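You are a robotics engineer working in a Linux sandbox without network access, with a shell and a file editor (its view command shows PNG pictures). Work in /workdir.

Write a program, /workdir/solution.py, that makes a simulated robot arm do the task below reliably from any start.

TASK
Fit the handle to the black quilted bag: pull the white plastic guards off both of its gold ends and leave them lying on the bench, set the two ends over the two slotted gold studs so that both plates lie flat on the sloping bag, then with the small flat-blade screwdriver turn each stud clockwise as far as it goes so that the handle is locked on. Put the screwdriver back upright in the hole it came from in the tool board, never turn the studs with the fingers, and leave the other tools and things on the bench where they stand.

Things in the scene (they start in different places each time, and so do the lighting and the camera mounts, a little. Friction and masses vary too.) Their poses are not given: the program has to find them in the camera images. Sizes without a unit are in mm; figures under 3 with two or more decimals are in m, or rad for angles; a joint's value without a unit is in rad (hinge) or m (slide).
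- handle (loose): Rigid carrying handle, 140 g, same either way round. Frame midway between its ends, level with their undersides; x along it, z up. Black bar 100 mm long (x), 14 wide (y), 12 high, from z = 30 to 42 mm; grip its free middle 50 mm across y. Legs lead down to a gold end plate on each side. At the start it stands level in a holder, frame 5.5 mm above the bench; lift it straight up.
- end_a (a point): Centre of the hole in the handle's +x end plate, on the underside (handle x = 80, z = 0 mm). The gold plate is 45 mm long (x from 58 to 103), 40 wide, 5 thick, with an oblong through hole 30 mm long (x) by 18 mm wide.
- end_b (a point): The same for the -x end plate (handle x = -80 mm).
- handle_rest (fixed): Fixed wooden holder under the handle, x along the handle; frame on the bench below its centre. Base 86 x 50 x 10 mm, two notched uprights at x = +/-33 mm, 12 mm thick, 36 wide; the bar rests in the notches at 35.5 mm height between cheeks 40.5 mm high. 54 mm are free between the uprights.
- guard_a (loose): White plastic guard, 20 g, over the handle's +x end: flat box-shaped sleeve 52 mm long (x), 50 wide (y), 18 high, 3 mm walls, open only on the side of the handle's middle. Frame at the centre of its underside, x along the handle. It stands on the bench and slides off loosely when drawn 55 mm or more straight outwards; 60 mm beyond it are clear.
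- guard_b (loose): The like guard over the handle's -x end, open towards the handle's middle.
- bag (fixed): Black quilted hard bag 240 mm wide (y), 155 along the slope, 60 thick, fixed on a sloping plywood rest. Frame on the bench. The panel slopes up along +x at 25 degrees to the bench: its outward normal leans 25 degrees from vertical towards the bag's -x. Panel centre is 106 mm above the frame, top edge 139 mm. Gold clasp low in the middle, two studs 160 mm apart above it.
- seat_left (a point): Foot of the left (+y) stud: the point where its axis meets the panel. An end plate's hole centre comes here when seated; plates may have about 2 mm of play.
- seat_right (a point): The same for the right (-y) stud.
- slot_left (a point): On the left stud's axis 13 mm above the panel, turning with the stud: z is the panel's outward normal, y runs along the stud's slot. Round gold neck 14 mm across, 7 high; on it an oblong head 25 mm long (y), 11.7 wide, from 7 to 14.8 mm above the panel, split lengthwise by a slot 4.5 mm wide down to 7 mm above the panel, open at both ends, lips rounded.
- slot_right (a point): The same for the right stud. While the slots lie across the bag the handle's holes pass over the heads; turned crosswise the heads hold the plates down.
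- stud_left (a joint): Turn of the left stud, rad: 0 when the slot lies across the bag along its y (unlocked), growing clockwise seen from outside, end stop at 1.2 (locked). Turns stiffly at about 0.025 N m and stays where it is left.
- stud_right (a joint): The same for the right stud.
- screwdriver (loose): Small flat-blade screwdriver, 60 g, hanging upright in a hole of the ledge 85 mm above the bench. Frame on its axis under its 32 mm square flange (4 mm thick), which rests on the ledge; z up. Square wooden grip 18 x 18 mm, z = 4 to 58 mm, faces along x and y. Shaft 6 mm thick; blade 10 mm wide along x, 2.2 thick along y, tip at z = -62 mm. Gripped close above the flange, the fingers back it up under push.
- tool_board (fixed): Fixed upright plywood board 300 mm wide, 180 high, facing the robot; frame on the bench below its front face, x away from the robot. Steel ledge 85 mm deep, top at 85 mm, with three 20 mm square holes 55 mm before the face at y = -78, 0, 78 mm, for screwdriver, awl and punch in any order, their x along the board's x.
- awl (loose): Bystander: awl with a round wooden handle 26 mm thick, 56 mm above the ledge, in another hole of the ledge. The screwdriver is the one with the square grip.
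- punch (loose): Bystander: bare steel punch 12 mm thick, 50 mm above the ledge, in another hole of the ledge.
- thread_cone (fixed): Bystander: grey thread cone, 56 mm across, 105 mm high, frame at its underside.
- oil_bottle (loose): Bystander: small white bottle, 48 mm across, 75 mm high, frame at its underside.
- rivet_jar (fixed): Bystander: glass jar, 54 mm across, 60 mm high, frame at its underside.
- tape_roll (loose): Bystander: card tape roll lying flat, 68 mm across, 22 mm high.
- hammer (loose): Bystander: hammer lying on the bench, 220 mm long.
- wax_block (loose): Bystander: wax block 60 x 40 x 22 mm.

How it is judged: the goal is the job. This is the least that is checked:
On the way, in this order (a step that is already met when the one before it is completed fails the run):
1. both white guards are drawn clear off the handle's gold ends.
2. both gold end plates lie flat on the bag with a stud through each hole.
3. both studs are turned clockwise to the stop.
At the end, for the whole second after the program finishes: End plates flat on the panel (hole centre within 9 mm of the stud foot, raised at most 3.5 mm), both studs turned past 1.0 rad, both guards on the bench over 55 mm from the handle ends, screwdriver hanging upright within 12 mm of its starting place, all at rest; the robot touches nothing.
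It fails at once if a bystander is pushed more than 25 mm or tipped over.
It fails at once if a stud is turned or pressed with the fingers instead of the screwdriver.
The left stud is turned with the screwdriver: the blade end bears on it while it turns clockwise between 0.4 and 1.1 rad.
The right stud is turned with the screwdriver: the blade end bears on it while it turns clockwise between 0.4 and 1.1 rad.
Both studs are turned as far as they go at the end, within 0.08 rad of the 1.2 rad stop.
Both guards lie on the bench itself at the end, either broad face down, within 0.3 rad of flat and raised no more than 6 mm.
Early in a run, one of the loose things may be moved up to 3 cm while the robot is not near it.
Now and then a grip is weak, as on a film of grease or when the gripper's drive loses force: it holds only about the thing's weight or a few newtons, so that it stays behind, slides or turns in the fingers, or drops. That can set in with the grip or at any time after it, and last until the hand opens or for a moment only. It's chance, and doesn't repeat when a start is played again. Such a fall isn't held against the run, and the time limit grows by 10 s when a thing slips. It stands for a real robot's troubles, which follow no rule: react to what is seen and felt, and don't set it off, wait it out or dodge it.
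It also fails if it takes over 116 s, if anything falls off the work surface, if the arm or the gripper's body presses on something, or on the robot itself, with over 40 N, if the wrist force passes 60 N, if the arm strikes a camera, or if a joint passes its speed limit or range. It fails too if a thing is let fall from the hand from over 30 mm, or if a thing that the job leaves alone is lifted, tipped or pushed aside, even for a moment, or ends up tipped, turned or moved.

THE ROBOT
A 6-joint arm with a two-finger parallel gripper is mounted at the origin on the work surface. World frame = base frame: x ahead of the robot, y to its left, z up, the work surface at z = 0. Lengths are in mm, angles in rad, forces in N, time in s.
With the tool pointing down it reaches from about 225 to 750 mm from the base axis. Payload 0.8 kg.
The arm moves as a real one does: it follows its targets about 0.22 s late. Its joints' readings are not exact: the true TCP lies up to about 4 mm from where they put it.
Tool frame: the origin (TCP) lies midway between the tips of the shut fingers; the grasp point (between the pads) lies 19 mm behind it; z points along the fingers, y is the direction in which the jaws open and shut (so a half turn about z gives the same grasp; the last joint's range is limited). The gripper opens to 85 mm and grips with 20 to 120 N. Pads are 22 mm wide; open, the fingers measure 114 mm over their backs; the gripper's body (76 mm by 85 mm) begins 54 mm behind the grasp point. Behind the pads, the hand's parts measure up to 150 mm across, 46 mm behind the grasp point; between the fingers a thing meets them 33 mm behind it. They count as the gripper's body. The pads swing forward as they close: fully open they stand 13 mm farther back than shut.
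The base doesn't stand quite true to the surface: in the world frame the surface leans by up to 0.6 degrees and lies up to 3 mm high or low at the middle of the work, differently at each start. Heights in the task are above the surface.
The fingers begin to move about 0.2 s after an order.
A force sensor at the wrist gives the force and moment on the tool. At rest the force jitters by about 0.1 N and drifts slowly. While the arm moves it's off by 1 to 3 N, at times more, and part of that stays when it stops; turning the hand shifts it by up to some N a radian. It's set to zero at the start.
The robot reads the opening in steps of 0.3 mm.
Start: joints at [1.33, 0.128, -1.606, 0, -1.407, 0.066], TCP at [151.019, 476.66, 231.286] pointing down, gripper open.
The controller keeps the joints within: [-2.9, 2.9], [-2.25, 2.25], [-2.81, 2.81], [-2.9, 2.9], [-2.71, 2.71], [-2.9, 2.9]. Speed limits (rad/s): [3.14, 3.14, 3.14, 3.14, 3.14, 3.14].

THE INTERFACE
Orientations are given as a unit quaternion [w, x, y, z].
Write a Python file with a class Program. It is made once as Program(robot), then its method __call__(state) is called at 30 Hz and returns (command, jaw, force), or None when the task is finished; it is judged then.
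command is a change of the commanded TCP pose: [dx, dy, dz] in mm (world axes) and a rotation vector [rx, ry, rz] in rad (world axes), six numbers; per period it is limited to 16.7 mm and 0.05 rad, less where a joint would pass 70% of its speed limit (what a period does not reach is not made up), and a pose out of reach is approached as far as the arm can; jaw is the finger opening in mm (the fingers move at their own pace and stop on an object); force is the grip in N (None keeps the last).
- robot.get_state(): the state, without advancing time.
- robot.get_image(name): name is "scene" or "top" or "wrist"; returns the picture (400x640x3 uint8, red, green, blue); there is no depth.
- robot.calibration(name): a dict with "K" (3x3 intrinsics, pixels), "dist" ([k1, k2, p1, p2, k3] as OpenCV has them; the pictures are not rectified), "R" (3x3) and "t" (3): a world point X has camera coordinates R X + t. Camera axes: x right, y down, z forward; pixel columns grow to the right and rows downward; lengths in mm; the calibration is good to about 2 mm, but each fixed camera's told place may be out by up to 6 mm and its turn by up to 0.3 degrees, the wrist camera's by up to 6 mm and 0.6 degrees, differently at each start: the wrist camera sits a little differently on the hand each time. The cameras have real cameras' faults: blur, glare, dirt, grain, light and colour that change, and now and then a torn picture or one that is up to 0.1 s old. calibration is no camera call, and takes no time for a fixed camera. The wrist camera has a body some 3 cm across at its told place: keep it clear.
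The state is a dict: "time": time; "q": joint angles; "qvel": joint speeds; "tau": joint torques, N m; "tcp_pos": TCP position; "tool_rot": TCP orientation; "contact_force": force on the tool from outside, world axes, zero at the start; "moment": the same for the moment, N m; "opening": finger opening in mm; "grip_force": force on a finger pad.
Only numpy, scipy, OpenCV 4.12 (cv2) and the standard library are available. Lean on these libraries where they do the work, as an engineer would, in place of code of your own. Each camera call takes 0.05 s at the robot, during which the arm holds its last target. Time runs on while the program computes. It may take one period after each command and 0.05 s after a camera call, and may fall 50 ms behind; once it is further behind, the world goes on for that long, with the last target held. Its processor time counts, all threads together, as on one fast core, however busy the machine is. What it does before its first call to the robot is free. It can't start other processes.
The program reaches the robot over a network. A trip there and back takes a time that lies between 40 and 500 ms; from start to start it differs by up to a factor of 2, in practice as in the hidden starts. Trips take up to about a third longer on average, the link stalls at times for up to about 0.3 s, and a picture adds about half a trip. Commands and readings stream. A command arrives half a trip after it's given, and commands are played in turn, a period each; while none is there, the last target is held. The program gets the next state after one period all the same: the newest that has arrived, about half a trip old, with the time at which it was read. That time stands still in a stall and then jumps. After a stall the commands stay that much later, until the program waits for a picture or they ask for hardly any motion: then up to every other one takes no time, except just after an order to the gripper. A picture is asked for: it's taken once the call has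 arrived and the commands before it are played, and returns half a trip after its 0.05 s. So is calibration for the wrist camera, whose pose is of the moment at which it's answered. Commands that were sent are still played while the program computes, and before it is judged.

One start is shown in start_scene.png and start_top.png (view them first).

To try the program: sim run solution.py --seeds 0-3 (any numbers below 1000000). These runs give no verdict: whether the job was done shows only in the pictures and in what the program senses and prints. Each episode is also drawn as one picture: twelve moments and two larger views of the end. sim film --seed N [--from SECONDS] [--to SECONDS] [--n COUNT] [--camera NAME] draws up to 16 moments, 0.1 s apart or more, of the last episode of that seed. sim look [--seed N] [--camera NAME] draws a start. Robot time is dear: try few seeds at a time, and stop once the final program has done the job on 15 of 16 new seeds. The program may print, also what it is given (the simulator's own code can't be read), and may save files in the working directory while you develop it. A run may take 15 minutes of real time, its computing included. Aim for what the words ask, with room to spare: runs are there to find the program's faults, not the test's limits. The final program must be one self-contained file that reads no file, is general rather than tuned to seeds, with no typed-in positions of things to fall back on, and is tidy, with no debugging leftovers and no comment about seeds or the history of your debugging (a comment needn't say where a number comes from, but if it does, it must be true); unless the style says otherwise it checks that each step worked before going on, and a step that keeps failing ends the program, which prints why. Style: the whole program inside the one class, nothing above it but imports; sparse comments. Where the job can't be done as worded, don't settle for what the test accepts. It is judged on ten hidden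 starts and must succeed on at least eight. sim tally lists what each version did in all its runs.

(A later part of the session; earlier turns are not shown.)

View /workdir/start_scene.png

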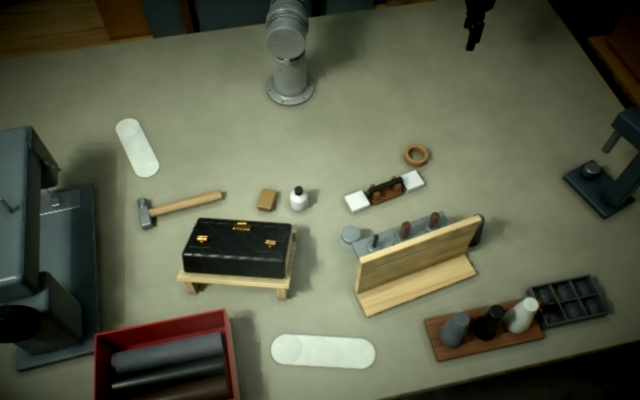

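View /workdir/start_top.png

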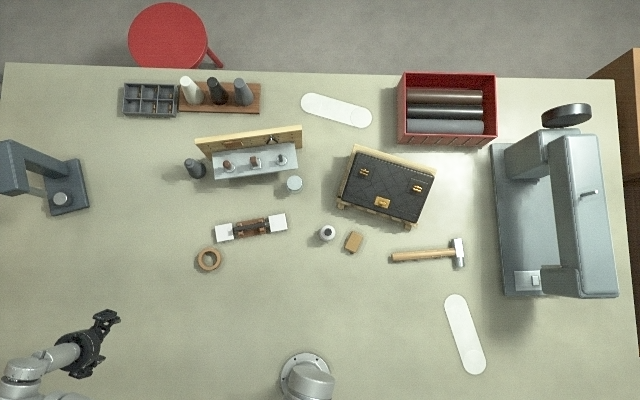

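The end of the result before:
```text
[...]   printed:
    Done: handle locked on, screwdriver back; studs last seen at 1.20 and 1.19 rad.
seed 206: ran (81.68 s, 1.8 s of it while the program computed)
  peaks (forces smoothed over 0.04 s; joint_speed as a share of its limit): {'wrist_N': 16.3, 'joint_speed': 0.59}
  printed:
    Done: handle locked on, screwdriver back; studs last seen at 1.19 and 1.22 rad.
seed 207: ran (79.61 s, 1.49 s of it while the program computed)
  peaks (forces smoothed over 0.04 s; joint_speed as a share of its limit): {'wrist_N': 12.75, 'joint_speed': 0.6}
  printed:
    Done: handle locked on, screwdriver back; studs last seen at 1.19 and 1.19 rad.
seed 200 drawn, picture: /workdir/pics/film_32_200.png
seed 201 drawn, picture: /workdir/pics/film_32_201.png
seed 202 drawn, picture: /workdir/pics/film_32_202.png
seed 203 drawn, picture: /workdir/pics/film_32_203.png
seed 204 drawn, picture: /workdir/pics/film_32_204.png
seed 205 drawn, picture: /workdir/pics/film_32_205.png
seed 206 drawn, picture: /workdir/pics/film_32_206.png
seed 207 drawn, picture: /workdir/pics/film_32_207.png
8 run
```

```bash
cd /workdir; cat > dev/ends.py <<'E'
import sys,glob,cv2,numpy as np
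t=[]
for s in range(int(sys.argv[1]),int(sys.argv[2])+1):
    im=cv2.imread(sorted(glob.glob('pics/film_*_%d.png'%s))[-1])
    f=lambda a,w:cv2.resize(a,(w,330),interpolation=cv2.INTER_CUBIC)
    a=np.hstack([f(im[70:190,40:260],605),f(im[675+90:675+350,600+110:600+520],520),f(im[675:,:600],440)])
    t.append(cv2.putText(a,str(s),(5,25),0,.9,(0,0,255),2))
cv2.imwrite('m.png',np.vstack(t[:4]));cv2.imwrite('m2.png',np.vstack(t[4:]))
E
python3 dev/ends.py 200 207
```

View /workdir/m.png

View /workdir/m2.png

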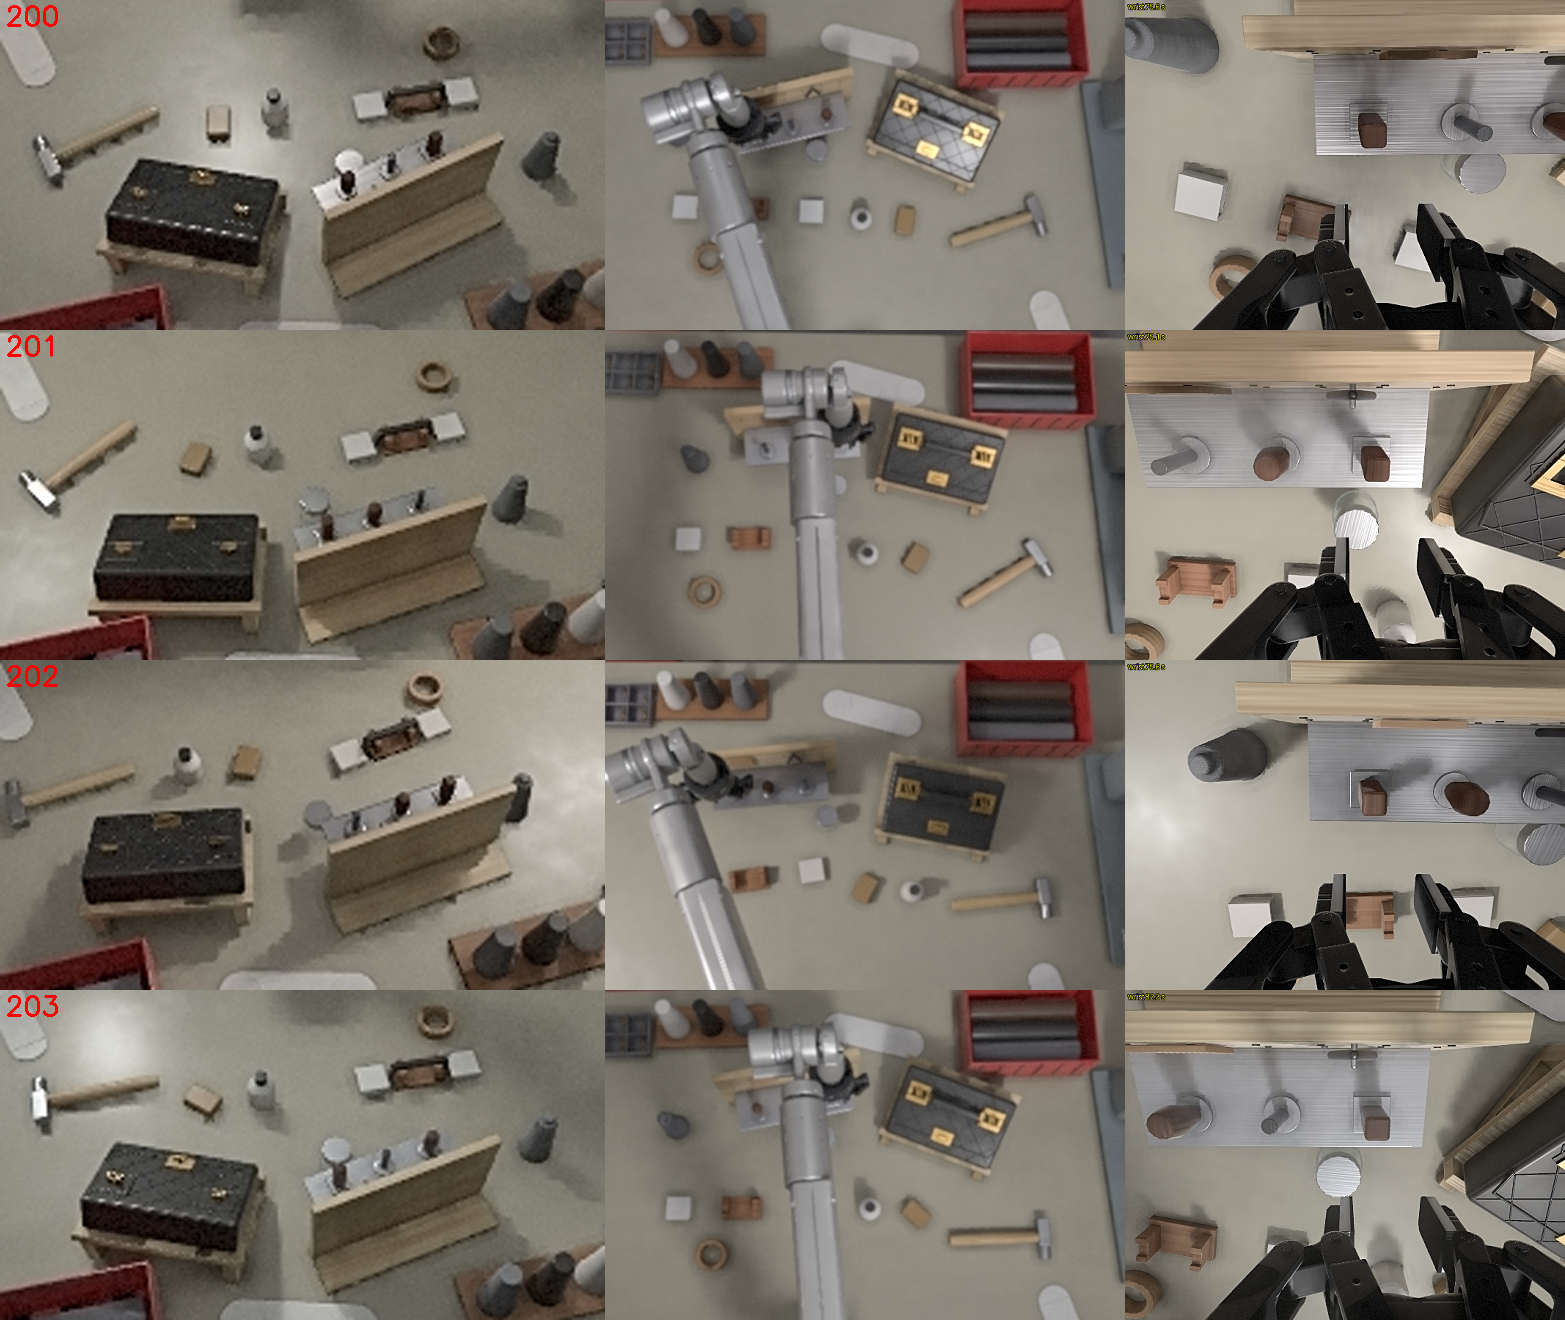

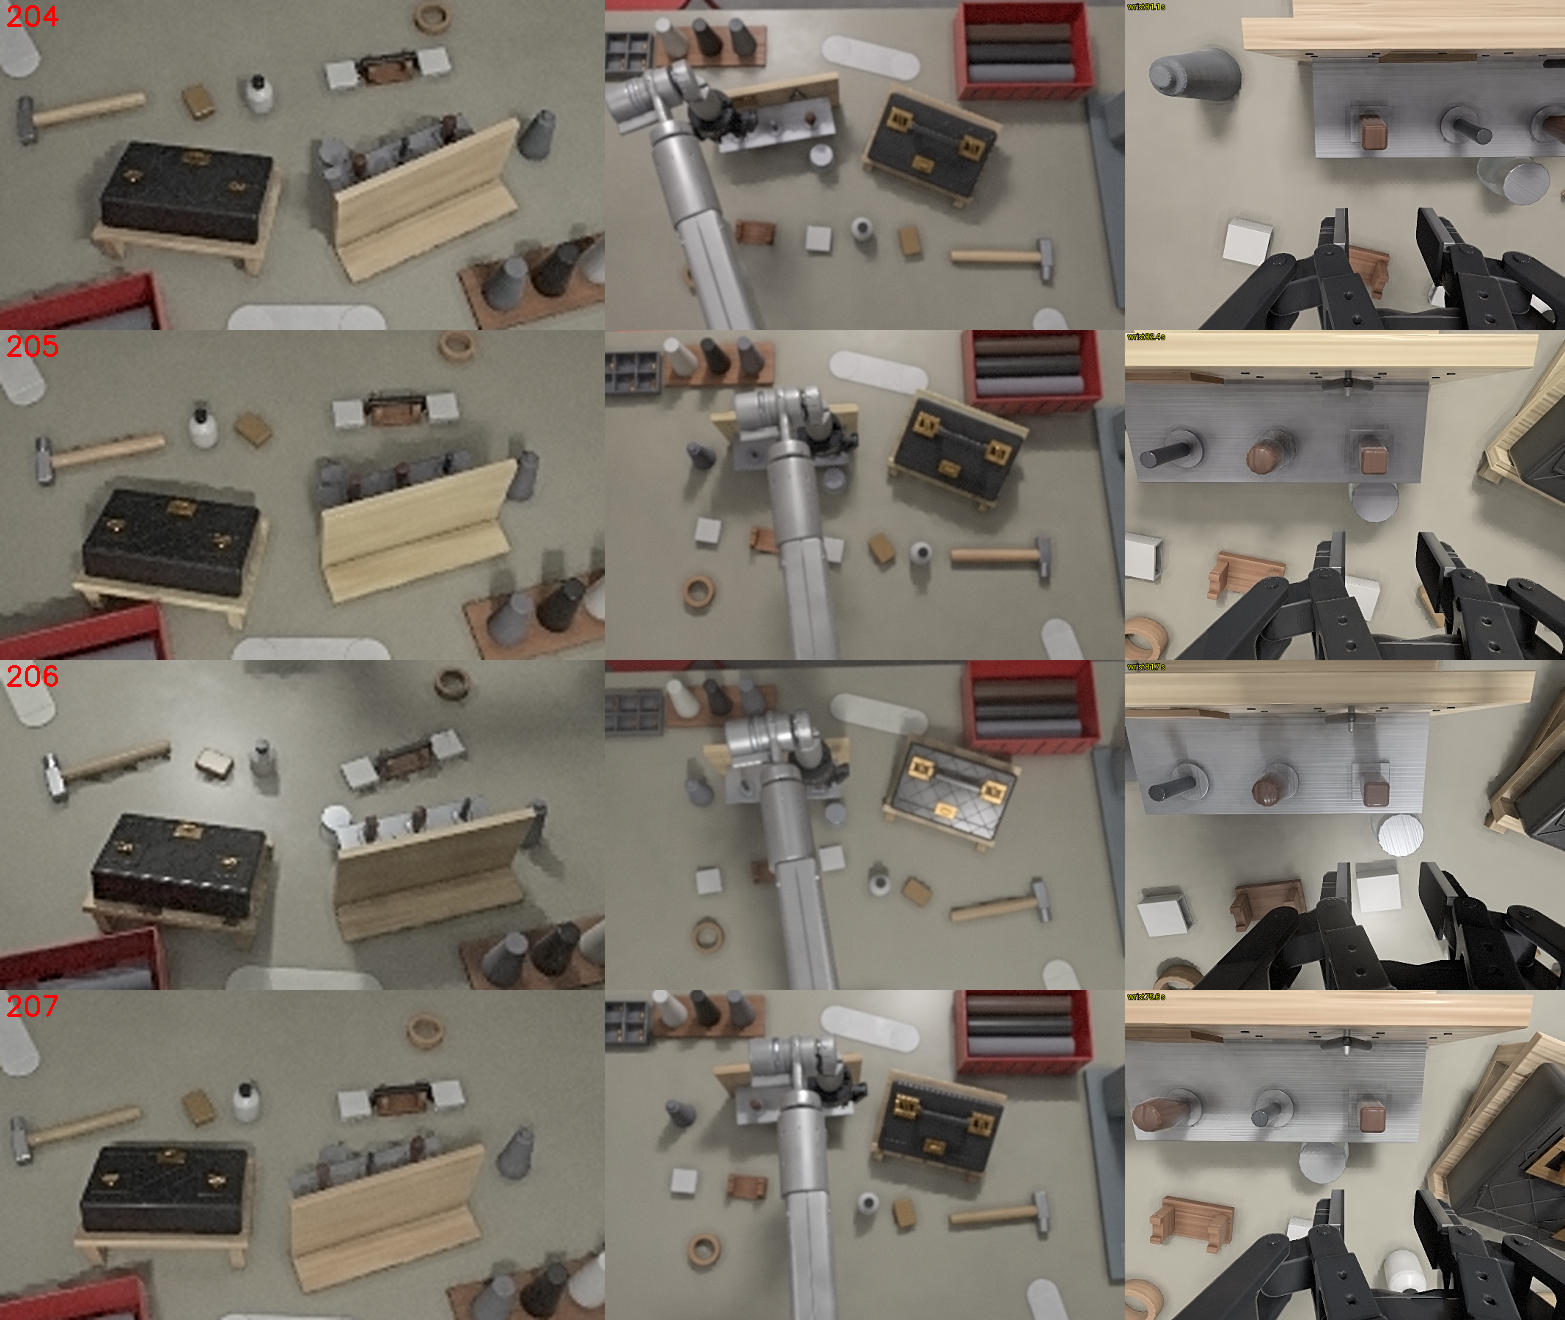

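```bash
cd /workdir; sim run solution.py --seeds 208-215 | grep -v drawn; python3 dev/ends.py 208 215; python3 - <<'E'
import glob,cv2,numpy as np
t=[]
for s in range(200,216):
    im=cv2.imread(sorted(glob.glob('pics/film_*_%d.png'%s))[-1])
    a=im[:225,:300];b=im[450:675,900:1200]
    g=lambda x:cv2.cvtColor(x,cv2.COLOR_BGR2GRAY)[55:175,35:265]
    o=cv2.resize(np.dstack([g(b),g(b),g(a)]),None,fx=2.1,fy=2.1,interpolation=cv2.INTER_CUBIC)
    t.append(cv2.putText(cv2.convertScaleAbs(o,alpha=1.3),str(s),(5,20),0,.7,(0,255,255),2))
cv2.imwrite('m3.png',np.vstack([np.hstack(t[i:i+4]) for i in range(0,16,4)]))
E
```

View /workdir/m.png

View /workdir/m2.png

View /workdir/m3.png

```text
seed 208: ran (80.76 s, 1.58 s of it while the program computed)
  peaks (forces smoothed over 0.04 s; joint_speed as a share of its limit): {'wrist_N': 26.6, 'joint_speed': 0.58}
  printed:
    Done: handle locked on, screwdriver back; studs last seen at 1.19 and 1.19 rad.
seed 209: ran (80.2 s, 1.77 s of it while the program computed)
  peaks (forces smoothed over 0.04 s; joint_speed as a share of its limit): {'wrist_N': 18.49, 'joint_speed': 0.55}
  printed:
    Done: handle locked on, screwdriver back; studs last seen at 1.19 and 1.18 rad.
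seed 210: ran (83.91 s, 1.4 s of it while the program computed)
  peaks (forces smoothed over 0.04 s; joint_speed as a share of its limit): {'wrist_N': 21.06, 'joint_speed': 0.6}
  printed:
    Done: handle locked on, screwdriver back; studs last seen at 1.19 and 1.20 rad.
seed 211: ran (76.23 s, 1.61 s of it while the program computed)
  peaks (forces smoothed over 0.04 s; joint_speed as a share of its limit): {'wrist_N': 18.83, 'joint_speed': 0.62}
  printed:
    Done: handle locked on, screwdriver back; studs last seen at 1.19 and 1.21 rad.
seed 212: ran (81.19 s, 1.48 s of it while the program computed)
  peaks (forces smoothed over 0.04 s; joint_speed as a share of its limit): {'wrist_N': 21.66, 'joint_speed': 0.59}
  printed:
    Done: handle locked on, screwdriver back; studs last seen at 1.18 and 1.18 rad.
seed 213: ran (81.89 s, 1.09 s of it while the program computed)
  peaks (forces smoothed over 0.04 s; joint_speed as a share of its limit): {'wrist_N': 18.93, 'joint_speed': 0.56}
  printed:
    Done: handle locked on, screwdriver back; studs last seen at 1.19 and 1.18 rad.
seed 214: stopped at 116.01 s: out of time (116.01 s, 1.62 s of it while the program computed)
  peaks (forces smoothed over 0.04 s; joint_speed as a share of its limit): {'wrist_N': 29.09, 'joint_speed': 0.65}
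  printed:
    The load has slid 6 mm in the fingers.
    Gripping the screwdriver anew.
    The load has slid 6 mm in the fingers.
    Gripping the screwdriver anew.
seed 215: ran (79.43 s, 1.38 s of it while the program computed)
  peaks (forces smoothed over 0.04 s; joint_speed as a share of its limit): {'wrist_N': 15.52, 'joint_speed': 0.62}
  printed:
    Done: handle locked on, screwdriver back; studs last seen at 1.18 and 1.18 rad.
8 run
```

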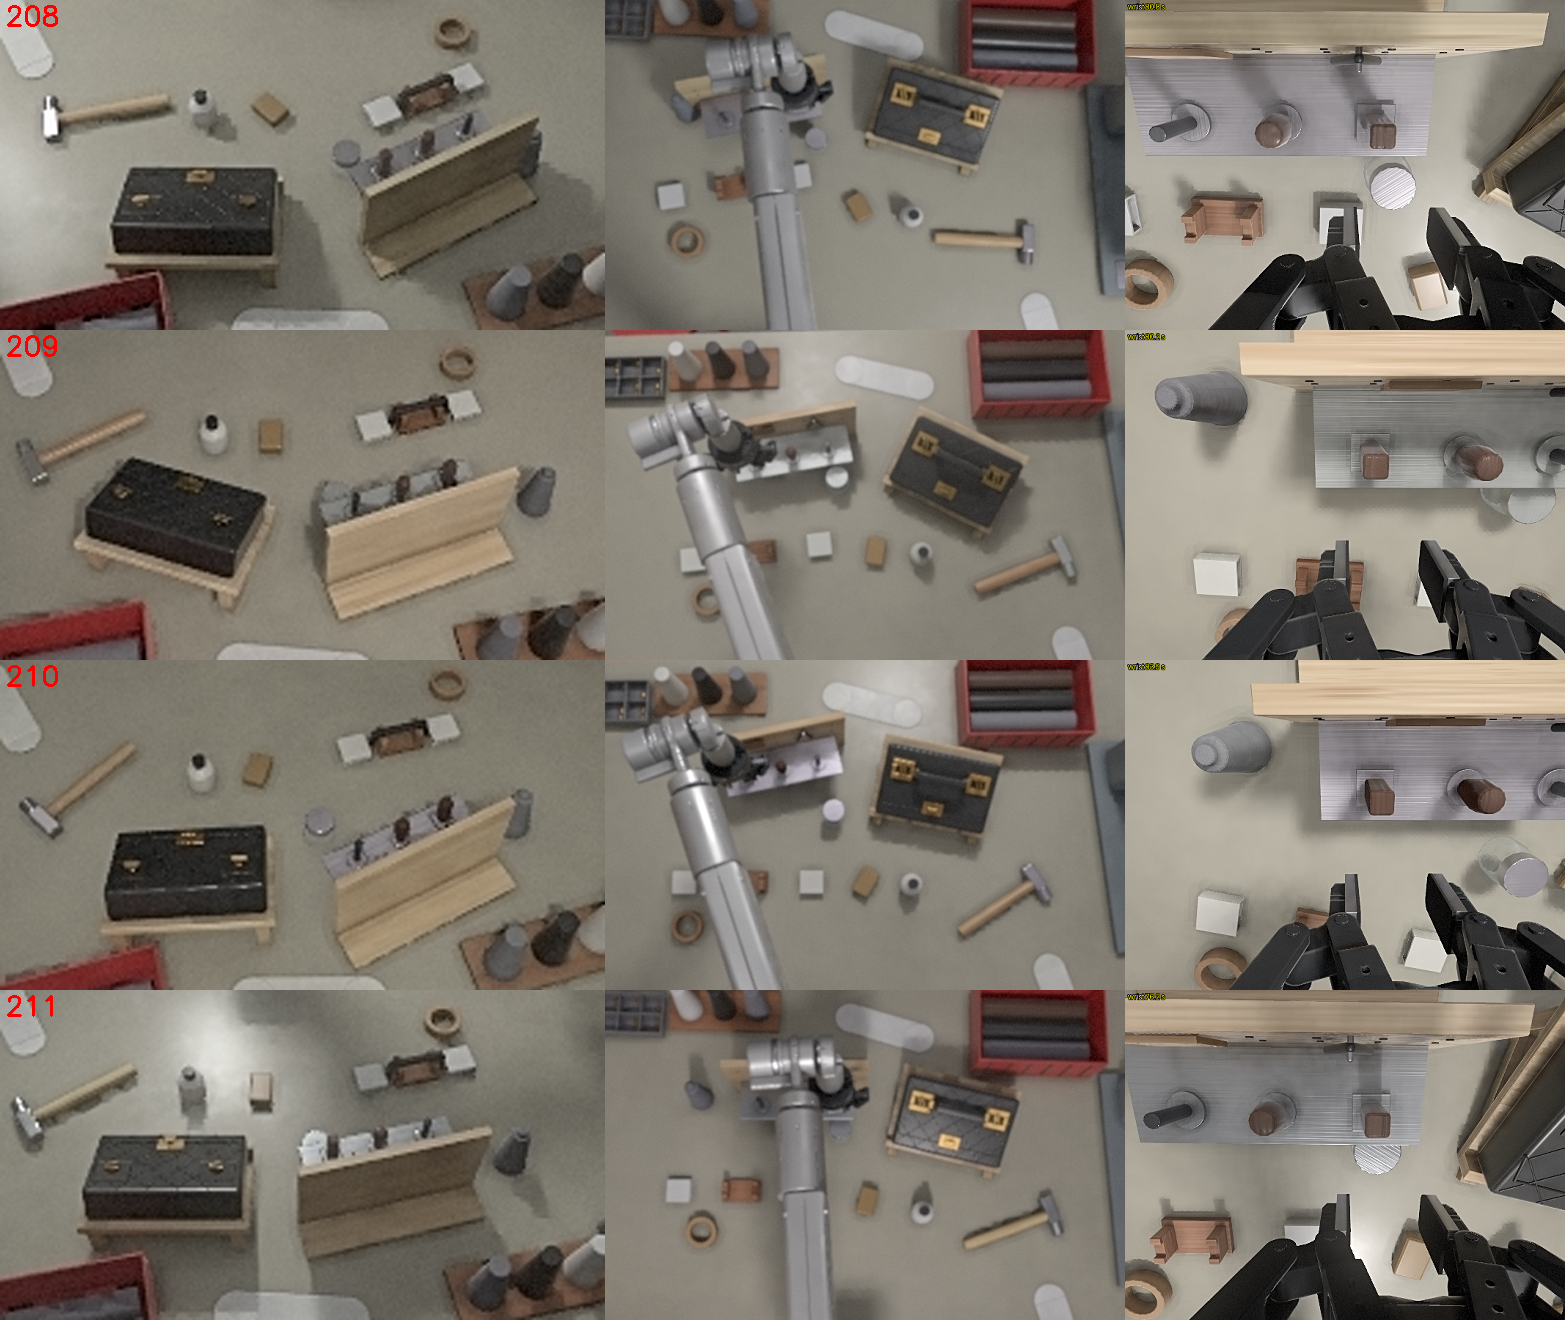

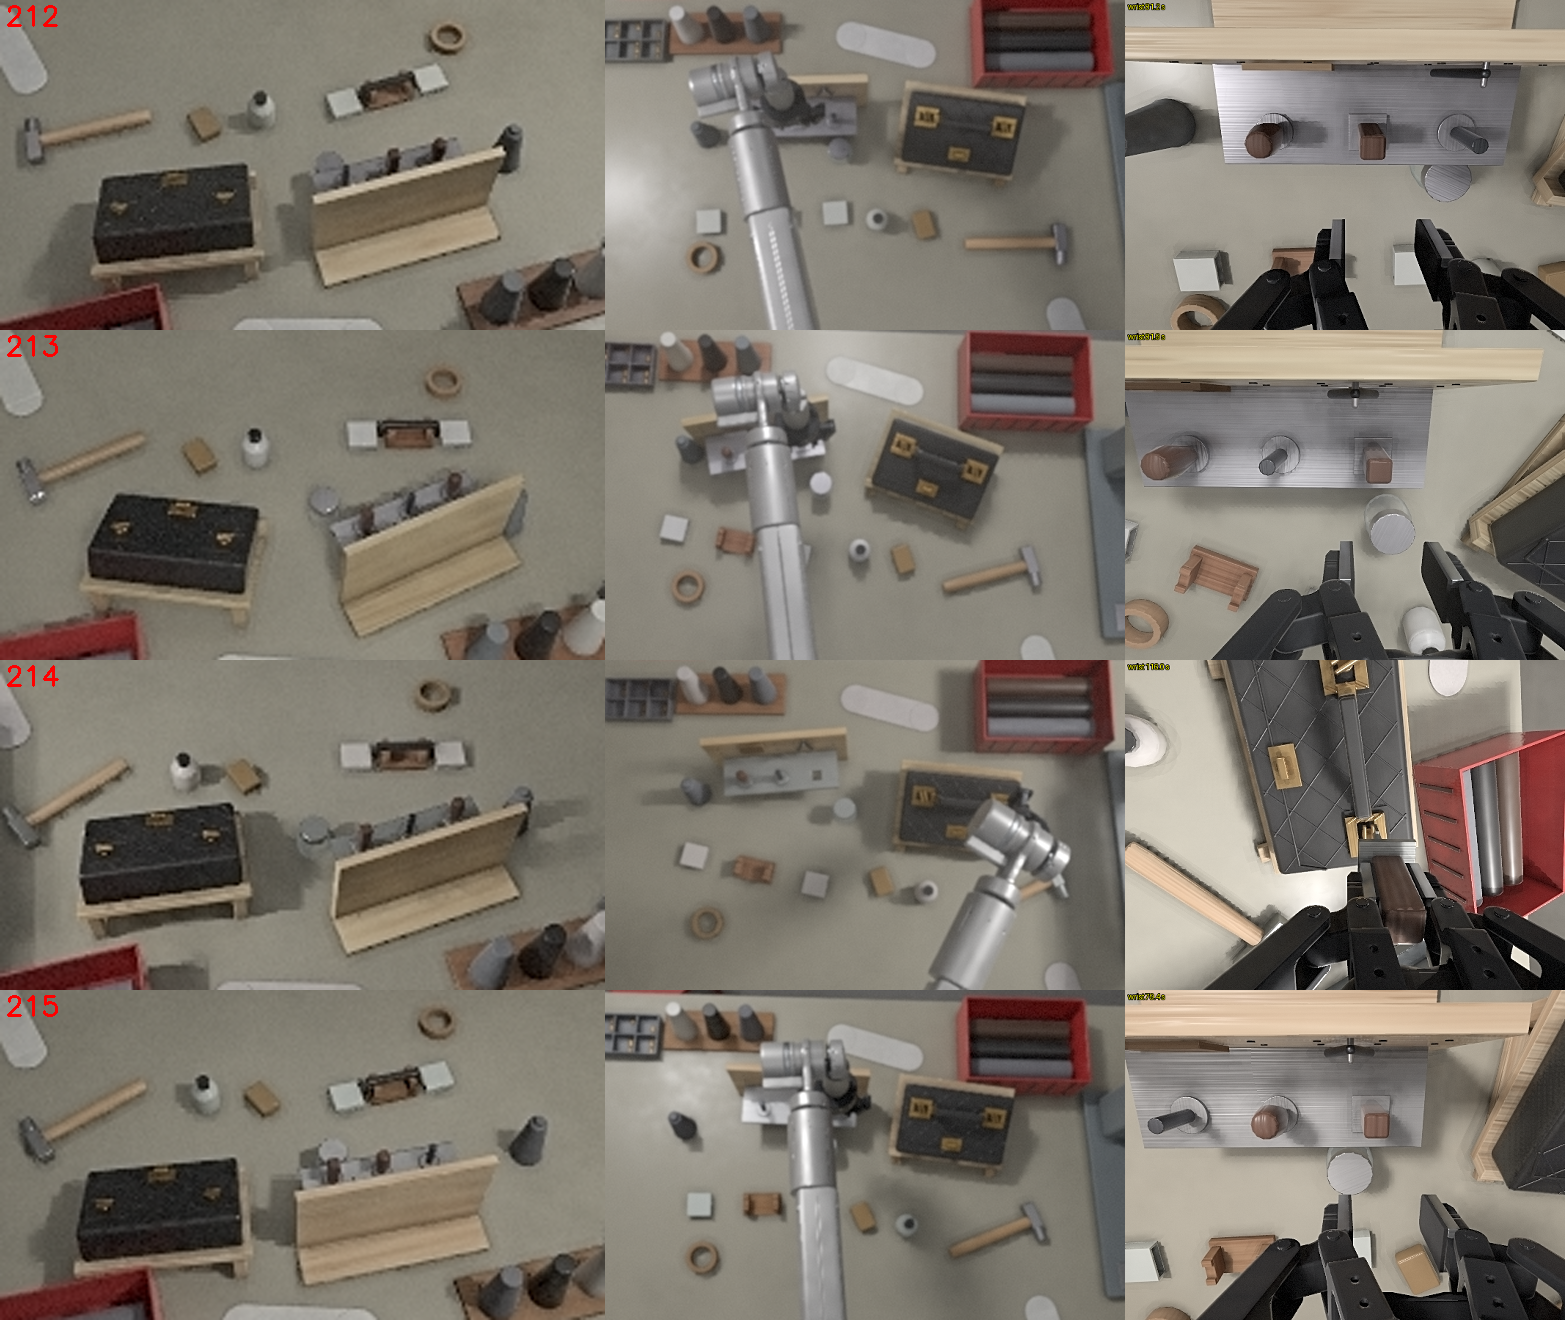

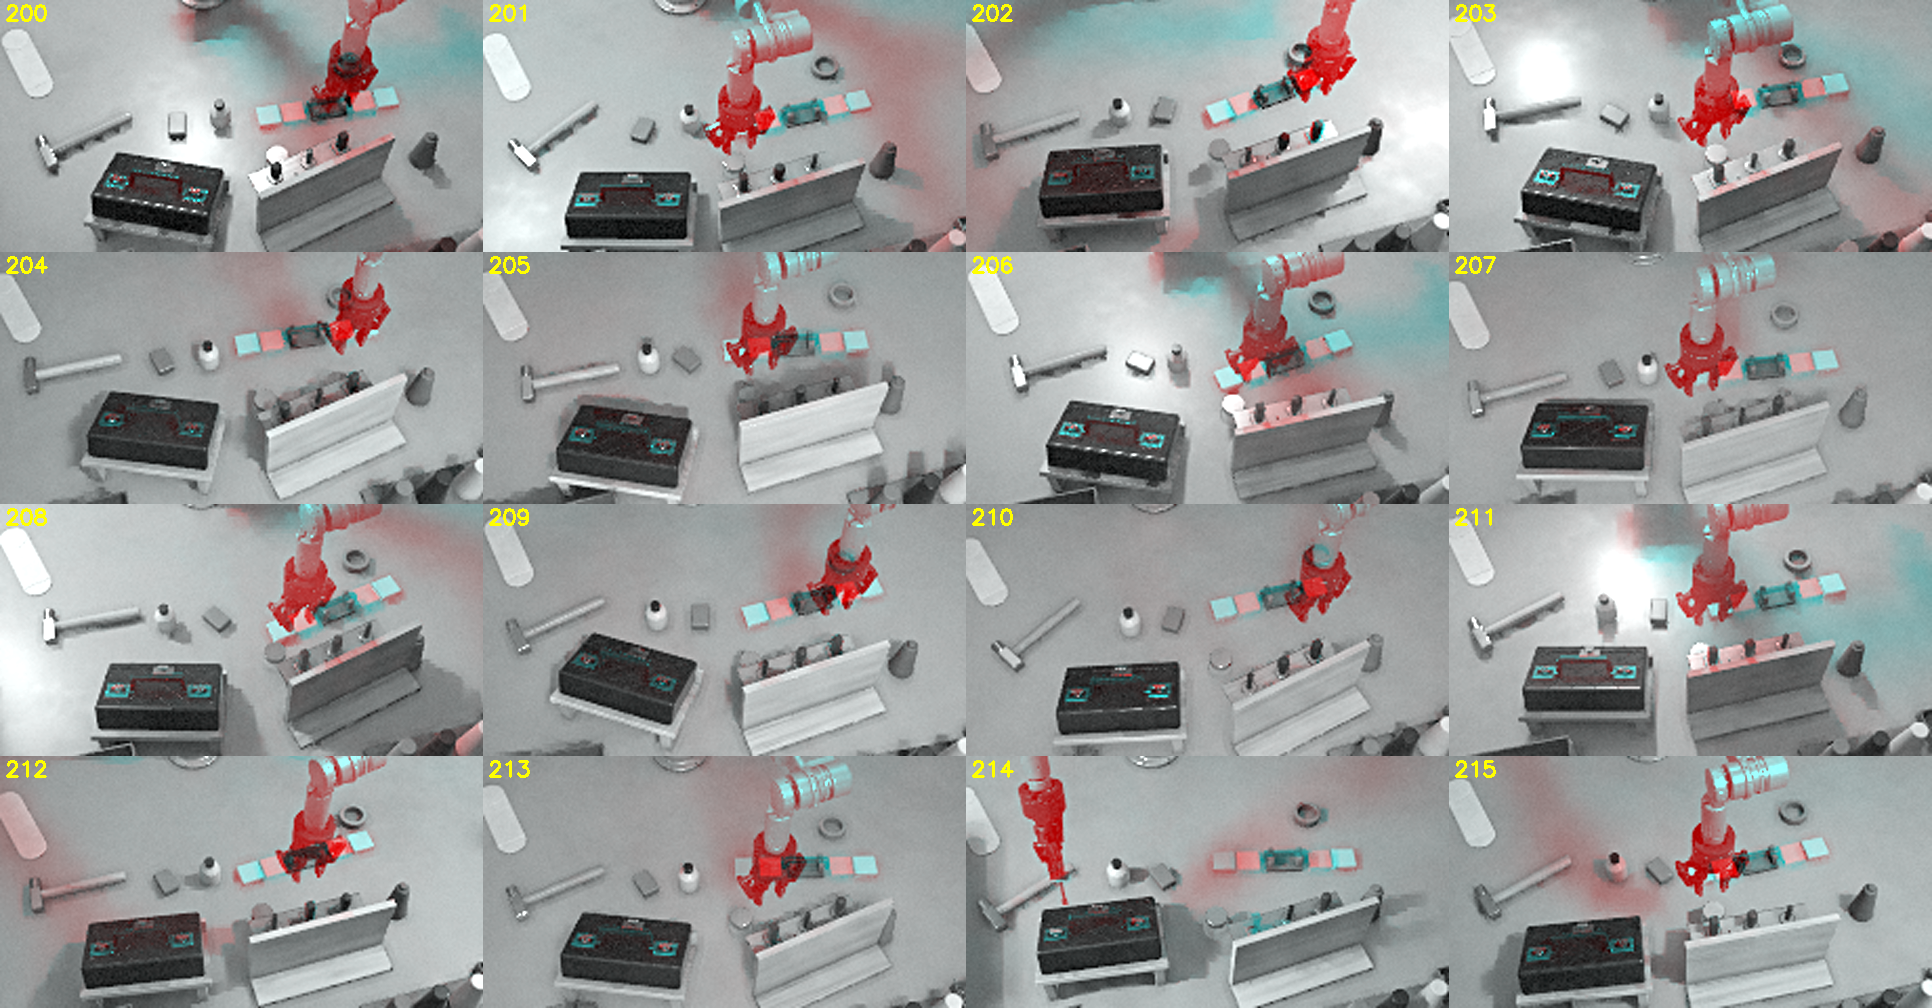

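```bash
cd /workdir; sim film --seed 214 --from 58 --to 116 --n 16 --camera wrist; sim film --seed 202 --from 36 --to 79.5 --n 16 --camera wrist; sim film --seed 202 --from 0 --to 79.5 --n 6 --camera scene; sim tally | tail -20
```

```text
picture: /workdir/pics/part_0_214.png
picture: /workdir/pics/part_1_202.png
picture: /workdir/pics/part_2_202.png
version 1, dev/p0.py: 1 runs, on seeds 0; peak wrist force 1 N, highest fall 0 mm, largest shift of a thing to be left alone 0 mm
version 2, dev/p1.py: 1 runs, on seeds 0; peak wrist force 1 N, highest fall 0 mm, largest shift of a thing to be left alone 0 mm
version 3, dev/dbg.py: 1 runs, on seeds 0; peak wrist force 14 N, highest fall 0 mm, largest shift of a thing to be left alone 1 mm
version 4, dev/dbg.py: 1 runs, on seeds 11; peak wrist force 22 N, highest fall 0 mm, largest shift of a thing to be left alone 1 mm
version 5, dev/dbg.py: 4 runs, on seeds 1-4; peak wrist force 13 N, highest fall 0 mm, largest shift of a thing to be left alone 3 mm
version 6, dev/dbg.py: 4 runs, on seeds 1,3,18,28; peak wrist force 22 N, highest fall 0 mm, largest shift of a thing to be left alone 4 mm
version 7, dev/dbg.py: 1 runs, on seeds 5; peak wrist force 8 N, highest fall 128 mm, largest shift of a thing to be left alone 0 mm
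version 8, dev/dbg.py: 1 runs, on seeds 6; peak wrist force 50 N, highest fall 12 mm, largest shift of a thing to be left alone 0 mm
version 9, dev/dbg.py: 8 runs, on seeds 100-107; peak wrist force 24 N, highest fall 0 mm, largest shift of a thing to be left alone 4 mm
version 10, dev/dbg.py: 1 runs, on seeds 104; peak wrist force 21 N, highest fall 1 mm, largest shift of a thing to be left alone 1 mm
version 11, dev/dbg.py: 1 runs, on seeds 103; peak wrist force 17 N, highest fall 0 mm, largest shift of a thing to be left alone 0 mm
version 12, solution.py as it stands: 16 runs, on seeds 200-215; peak wrist force 29 N, highest fall 0 mm, largest shift of a thing to be left alone 407 mm
```

View /workdir/pics/part_0_214.png

View /workdir/pics/part_1_202.png

View /workdir/pics/part_2_202.png

```bash
cd /workdir; sim tally | head -8; sim tally --help; grep -n "print\|open(\|seed" solution.py; wc -l solution.py
```

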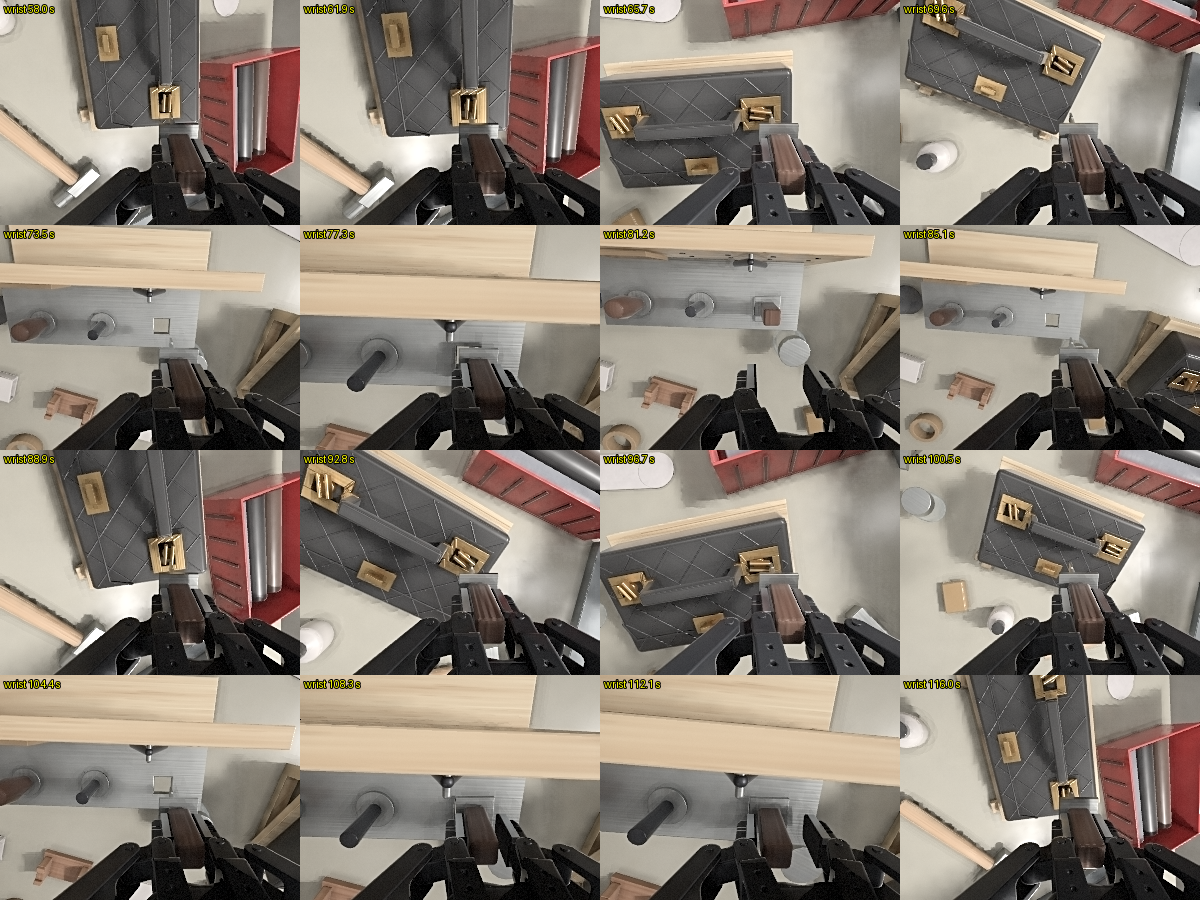

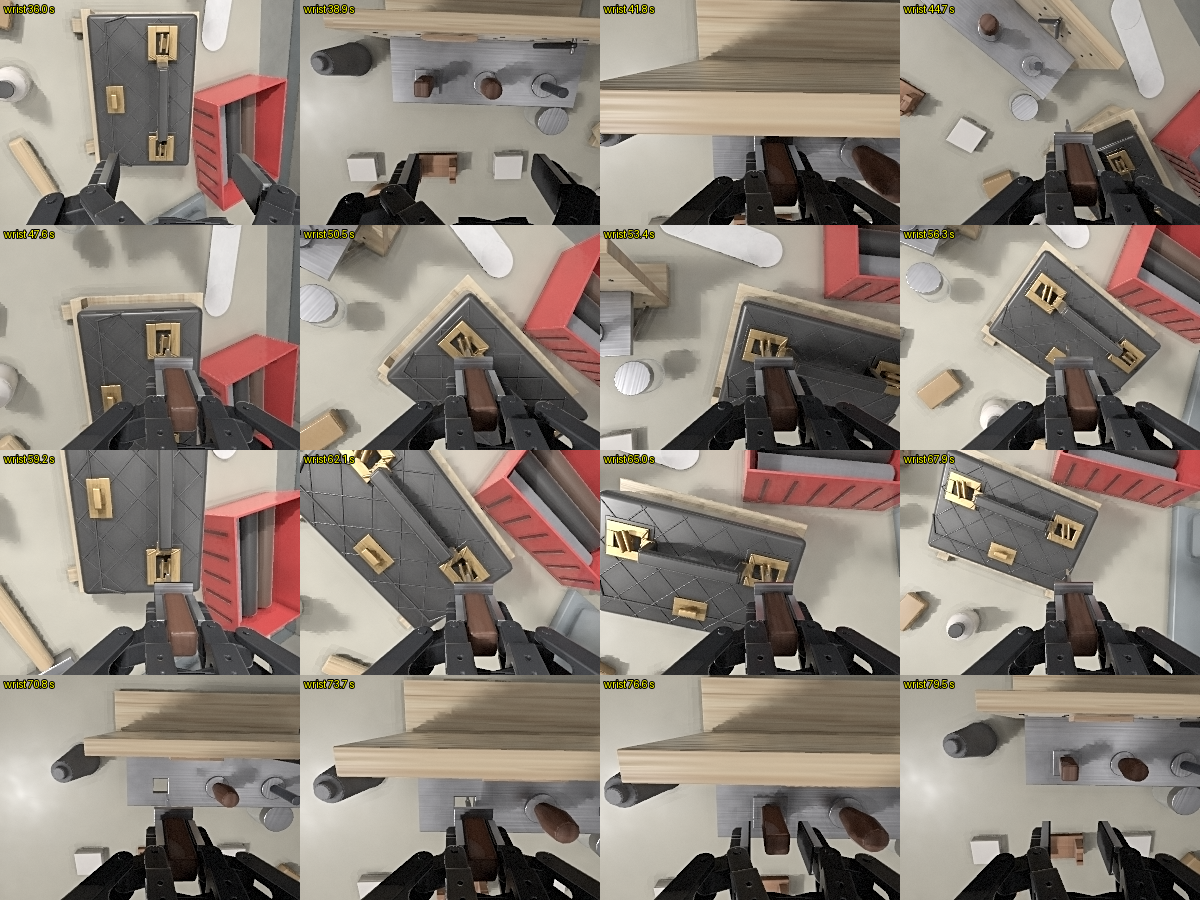

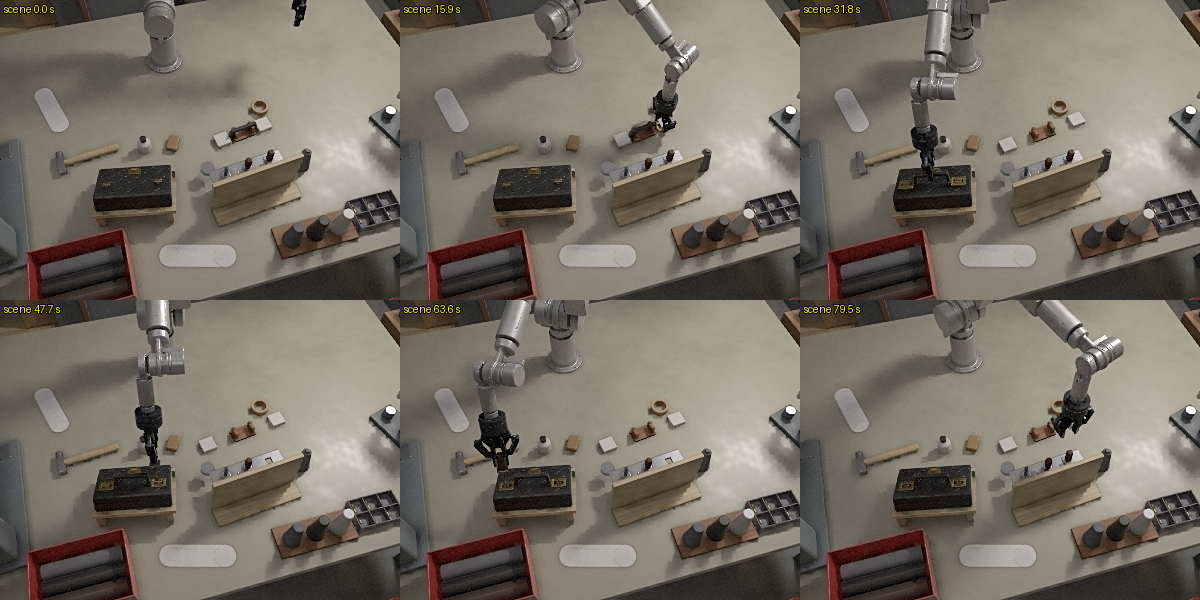

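```text
version 1, dev/p0.py: 1 runs, on seeds 0; peak wrist force 1 N, highest fall 0 mm, largest shift of a thing to be left alone 0 mm
version 2, dev/p1.py: 1 runs, on seeds 0; peak wrist force 1 N, highest fall 0 mm, largest shift of a thing to be left alone 0 mm
version 3, dev/dbg.py: 1 runs, on seeds 0; peak wrist force 14 N, highest fall 0 mm, largest shift of a thing to be left alone 1 mm
version 4, dev/dbg.py: 1 runs, on seeds 11; peak wrist force 22 N, highest fall 0 mm, largest shift of a thing to be left alone 1 mm
version 5, dev/dbg.py: 4 runs, on seeds 1-4; peak wrist force 13 N, highest fall 0 mm, largest shift of a thing to be left alone 3 mm
version 6, dev/dbg.py: 4 runs, on seeds 1,3,18,28; peak wrist force 22 N, highest fall 0 mm, largest shift of a thing to be left alone 4 mm
version 7, dev/dbg.py: 1 runs, on seeds 5; peak wrist force 8 N, highest fall 128 mm, largest shift of a thing to be left alone 0 mm
version 8, dev/dbg.py: 1 runs, on seeds 6; peak wrist force 50 N, highest fall 12 mm, largest shift of a thing to be left alone 0 mm
usage: sim tally [-h] [program]

positional arguments:
  program

options:
  -h, --help  show this help message and exit
44:            print("Stopped:", why)
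56:        print("Done: handle locked on, screwdriver back; studs last seen at %.2f and %.2f rad." % tuple(self.turns))
144:                print("A guard was not yet seen clear of the handle.")
186:        print("Looking for the handle again.")
275:            print("Gripping the screwdriver anew.")
389:                    print("The load has slid %.0f mm in the fingers." % np.linalg.norm(seen[:3, 3] - held[:3, 3]))
738 solution.py
```

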